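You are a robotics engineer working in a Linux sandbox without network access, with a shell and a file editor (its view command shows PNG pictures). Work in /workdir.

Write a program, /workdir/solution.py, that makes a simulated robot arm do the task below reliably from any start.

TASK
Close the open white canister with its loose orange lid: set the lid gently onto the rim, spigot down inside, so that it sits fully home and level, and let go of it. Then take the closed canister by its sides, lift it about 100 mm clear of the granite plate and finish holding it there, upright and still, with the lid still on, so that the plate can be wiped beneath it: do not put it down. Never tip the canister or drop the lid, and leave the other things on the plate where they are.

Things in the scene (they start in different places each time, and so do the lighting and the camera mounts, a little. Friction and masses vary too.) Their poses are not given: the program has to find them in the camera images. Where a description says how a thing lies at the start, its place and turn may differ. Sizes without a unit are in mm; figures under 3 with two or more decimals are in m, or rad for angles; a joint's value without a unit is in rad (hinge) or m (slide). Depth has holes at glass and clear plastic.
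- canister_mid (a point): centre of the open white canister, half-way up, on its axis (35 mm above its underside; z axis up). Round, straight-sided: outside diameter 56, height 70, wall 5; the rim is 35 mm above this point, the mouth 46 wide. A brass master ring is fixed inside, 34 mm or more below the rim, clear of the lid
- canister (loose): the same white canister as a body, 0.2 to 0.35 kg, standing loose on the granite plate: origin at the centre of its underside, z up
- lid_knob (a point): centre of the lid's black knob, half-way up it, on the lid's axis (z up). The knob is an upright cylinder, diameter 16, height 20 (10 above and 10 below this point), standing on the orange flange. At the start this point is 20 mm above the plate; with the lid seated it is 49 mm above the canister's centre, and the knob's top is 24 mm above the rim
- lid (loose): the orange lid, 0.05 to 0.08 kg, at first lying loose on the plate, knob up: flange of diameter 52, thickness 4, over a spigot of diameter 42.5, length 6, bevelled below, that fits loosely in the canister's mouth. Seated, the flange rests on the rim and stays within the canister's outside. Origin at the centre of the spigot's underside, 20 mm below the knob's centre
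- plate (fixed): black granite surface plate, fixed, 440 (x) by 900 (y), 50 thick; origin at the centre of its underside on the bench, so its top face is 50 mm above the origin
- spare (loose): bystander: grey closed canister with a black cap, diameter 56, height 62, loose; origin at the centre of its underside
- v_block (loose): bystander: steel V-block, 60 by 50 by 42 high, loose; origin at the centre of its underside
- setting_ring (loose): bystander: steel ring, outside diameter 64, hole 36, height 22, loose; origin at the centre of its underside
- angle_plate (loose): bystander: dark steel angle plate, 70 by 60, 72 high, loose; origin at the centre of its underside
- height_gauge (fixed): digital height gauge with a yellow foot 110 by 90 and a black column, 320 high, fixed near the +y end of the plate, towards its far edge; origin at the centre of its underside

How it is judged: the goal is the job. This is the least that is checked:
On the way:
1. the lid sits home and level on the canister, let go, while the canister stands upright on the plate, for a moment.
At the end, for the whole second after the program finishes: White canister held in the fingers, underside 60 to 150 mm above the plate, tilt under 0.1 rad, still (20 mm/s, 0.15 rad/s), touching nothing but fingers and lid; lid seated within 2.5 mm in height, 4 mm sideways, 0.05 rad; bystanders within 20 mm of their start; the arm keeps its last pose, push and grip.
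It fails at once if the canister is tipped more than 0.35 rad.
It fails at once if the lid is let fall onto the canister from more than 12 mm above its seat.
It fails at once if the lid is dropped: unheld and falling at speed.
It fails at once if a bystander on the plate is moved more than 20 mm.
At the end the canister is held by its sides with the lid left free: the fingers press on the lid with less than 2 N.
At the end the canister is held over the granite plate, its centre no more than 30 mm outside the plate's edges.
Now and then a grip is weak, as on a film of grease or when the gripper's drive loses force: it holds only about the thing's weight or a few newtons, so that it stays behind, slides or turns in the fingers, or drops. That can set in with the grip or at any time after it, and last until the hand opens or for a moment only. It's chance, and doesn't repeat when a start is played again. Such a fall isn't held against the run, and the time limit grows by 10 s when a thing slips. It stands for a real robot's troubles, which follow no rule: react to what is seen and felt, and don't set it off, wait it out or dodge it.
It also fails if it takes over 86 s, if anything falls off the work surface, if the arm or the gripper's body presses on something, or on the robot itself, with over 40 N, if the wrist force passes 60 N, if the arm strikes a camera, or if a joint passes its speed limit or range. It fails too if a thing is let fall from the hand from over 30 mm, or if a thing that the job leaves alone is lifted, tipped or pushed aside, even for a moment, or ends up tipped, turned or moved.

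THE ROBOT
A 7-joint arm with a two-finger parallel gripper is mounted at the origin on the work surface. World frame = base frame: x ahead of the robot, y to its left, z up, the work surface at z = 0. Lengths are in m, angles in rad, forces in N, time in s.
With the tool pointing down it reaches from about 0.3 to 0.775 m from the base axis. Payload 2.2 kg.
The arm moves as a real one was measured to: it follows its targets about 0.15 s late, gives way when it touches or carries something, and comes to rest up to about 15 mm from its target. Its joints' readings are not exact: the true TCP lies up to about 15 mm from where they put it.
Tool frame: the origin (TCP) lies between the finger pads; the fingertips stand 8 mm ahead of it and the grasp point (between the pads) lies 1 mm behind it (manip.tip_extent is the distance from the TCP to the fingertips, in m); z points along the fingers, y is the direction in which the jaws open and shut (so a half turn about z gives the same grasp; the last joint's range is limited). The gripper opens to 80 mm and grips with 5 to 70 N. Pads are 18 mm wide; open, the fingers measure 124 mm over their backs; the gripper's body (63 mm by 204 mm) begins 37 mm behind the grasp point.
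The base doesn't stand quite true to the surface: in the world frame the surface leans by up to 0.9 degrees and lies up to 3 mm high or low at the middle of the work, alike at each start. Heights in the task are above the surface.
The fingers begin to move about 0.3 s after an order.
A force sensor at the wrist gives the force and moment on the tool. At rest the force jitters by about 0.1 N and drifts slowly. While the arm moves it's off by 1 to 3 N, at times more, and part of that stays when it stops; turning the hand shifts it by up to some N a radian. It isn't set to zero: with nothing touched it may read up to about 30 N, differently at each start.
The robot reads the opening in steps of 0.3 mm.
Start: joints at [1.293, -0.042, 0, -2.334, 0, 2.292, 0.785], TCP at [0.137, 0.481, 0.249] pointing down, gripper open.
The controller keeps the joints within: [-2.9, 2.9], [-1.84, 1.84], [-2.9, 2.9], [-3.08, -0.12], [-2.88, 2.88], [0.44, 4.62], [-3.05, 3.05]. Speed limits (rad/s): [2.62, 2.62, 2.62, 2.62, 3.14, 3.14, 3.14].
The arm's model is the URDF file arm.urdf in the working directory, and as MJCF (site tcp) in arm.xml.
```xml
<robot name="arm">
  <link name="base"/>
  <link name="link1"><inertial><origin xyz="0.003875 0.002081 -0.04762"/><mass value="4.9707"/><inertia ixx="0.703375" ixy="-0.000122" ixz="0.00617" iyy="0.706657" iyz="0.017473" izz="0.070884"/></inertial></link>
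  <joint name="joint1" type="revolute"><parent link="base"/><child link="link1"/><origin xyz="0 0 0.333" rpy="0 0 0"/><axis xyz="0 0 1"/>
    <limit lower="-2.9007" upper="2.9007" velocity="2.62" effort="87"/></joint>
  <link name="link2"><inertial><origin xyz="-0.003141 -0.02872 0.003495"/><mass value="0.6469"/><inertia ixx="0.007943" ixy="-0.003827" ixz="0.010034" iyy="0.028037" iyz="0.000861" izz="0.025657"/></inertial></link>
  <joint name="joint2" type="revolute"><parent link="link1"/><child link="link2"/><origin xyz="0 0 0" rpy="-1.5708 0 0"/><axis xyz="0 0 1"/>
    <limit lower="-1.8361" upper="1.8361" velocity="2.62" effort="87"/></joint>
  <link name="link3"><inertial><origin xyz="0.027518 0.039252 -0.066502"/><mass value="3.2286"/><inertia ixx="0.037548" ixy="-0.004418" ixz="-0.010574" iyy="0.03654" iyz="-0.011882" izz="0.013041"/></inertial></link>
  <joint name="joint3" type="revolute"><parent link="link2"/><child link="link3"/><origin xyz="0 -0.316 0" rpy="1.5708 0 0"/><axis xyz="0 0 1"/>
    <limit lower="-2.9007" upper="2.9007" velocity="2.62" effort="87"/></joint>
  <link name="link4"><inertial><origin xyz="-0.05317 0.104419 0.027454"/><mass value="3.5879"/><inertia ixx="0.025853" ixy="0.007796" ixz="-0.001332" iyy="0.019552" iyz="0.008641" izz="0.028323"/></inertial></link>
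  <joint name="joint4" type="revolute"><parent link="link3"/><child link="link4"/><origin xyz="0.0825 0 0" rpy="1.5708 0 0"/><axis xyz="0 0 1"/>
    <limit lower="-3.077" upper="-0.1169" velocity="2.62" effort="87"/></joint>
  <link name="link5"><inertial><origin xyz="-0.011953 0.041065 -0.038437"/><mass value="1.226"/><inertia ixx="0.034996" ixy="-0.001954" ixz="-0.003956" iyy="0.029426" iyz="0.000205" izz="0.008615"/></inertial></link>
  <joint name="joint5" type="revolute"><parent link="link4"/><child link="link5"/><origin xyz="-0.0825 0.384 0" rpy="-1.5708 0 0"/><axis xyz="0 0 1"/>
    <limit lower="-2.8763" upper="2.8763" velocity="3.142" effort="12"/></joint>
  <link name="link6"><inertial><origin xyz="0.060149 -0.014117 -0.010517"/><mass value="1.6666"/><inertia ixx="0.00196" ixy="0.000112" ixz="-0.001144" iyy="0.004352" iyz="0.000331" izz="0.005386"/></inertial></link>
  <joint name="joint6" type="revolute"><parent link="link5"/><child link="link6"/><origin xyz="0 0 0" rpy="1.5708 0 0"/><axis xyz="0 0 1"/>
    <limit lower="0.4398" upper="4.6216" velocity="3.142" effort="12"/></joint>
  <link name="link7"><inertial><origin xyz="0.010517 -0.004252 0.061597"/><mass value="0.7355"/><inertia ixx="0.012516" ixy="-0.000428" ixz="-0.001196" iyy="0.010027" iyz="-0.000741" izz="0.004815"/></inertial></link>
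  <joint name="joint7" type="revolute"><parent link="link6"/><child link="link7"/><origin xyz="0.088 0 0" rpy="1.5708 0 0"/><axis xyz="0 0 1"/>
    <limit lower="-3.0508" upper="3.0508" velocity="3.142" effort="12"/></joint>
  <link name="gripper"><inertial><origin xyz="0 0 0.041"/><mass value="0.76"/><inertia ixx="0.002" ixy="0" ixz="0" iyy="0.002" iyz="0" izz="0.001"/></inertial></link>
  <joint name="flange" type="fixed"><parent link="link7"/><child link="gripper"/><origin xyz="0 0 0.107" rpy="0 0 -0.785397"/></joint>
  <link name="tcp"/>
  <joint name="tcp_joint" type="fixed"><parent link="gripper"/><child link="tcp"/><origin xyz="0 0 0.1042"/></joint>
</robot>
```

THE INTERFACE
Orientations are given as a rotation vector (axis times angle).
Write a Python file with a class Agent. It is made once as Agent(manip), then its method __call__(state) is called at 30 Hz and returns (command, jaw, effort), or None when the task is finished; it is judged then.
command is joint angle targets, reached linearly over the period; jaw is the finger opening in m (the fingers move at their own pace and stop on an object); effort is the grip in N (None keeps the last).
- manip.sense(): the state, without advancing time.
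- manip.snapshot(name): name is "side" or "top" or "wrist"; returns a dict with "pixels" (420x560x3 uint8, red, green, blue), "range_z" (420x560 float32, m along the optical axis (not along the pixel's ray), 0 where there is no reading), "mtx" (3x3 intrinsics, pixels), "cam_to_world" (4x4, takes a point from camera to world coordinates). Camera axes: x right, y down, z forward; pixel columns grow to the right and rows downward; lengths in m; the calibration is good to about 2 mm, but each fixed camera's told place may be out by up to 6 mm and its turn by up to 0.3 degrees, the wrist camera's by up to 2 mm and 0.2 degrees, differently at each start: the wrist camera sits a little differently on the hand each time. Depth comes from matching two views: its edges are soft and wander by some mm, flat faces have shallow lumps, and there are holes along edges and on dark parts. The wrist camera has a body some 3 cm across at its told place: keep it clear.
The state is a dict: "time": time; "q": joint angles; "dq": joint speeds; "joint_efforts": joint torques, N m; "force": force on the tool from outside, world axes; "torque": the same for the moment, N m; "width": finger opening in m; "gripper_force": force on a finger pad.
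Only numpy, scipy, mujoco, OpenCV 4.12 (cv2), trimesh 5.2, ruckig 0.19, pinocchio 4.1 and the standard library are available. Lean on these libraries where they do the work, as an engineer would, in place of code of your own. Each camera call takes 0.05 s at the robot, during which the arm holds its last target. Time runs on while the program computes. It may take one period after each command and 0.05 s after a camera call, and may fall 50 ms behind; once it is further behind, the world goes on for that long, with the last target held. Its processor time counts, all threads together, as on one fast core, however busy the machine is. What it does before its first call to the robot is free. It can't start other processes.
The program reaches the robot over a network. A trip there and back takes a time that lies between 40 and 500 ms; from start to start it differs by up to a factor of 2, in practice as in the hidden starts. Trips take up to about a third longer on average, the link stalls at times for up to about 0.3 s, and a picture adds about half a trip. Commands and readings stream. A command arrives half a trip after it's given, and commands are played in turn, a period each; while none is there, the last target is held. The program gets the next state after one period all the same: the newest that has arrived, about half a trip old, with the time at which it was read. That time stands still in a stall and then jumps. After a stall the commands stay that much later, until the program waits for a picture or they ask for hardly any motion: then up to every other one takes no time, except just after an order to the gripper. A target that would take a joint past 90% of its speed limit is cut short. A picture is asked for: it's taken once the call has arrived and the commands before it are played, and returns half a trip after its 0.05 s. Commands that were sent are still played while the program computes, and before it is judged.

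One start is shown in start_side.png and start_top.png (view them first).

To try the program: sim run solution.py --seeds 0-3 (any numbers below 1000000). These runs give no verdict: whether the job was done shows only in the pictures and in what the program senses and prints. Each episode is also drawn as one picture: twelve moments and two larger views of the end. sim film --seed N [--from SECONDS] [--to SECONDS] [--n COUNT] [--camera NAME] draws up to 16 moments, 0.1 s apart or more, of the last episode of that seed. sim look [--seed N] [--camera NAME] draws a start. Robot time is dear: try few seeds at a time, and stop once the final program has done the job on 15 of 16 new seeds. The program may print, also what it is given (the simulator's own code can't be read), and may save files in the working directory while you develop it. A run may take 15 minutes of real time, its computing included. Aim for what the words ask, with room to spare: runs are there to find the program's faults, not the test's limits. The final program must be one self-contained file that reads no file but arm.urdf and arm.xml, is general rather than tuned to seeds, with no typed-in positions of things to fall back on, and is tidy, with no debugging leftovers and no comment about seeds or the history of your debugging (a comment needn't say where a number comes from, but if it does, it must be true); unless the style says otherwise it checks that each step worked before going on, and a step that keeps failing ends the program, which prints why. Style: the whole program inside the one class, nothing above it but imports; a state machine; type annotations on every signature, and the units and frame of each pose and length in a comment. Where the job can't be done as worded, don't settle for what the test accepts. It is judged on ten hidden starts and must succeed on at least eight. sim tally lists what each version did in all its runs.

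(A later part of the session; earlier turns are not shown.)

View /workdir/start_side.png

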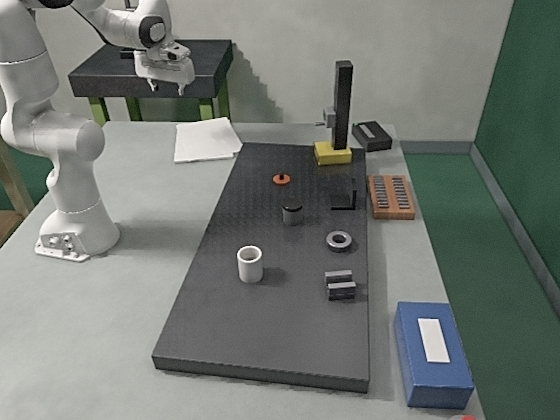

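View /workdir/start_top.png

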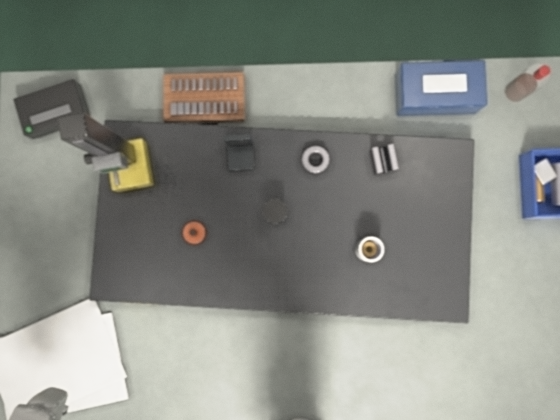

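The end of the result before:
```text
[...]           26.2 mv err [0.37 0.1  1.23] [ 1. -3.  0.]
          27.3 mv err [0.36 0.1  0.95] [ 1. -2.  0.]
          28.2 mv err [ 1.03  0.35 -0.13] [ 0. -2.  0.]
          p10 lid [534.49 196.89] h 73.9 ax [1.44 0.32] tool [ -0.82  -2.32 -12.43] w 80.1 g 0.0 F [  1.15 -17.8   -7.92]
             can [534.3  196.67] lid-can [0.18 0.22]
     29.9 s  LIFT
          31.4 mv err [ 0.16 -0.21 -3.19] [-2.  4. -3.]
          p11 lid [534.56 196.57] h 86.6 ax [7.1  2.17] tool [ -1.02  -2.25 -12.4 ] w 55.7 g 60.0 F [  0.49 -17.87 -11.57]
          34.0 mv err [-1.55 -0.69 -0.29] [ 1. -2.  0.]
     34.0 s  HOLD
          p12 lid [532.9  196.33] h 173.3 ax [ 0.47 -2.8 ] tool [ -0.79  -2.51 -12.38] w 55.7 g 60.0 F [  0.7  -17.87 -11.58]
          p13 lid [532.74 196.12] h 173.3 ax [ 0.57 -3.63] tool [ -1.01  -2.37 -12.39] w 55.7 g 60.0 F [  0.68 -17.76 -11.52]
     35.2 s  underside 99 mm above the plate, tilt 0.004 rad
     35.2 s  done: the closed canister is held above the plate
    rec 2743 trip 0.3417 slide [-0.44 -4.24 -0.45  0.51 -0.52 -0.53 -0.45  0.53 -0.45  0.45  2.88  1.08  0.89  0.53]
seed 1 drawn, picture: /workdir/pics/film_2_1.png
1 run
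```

View /workdir/pics/film_2_1.png

```bash
cd /workdir; cat > show.py <<'E'
import pickle,sys,cv2,numpy as np
L,P,M=pickle.load(open(f'd/r{sys.argv[1]}.pkl','rb'))
ids=[int(a) for a in sys.argv[2:]] or range(2,len(P))
I=[cv2.putText(P[i]['pixels'][...,::-1].copy(),f"{i} t={P[i]['st']['time']:.1f}",(5,20),0,.7,(0,255,0),2) for i in ids]
while len(I)%3:I.append(I[0]*0)
cv2.imwrite('m.png',np.vstack([np.hstack(I[i:i+3]) for i in range(0,len(I),3)]))
E
python show.py 2743 4 5 7 8 9 10 11 12 13
```

View /workdir/m.png

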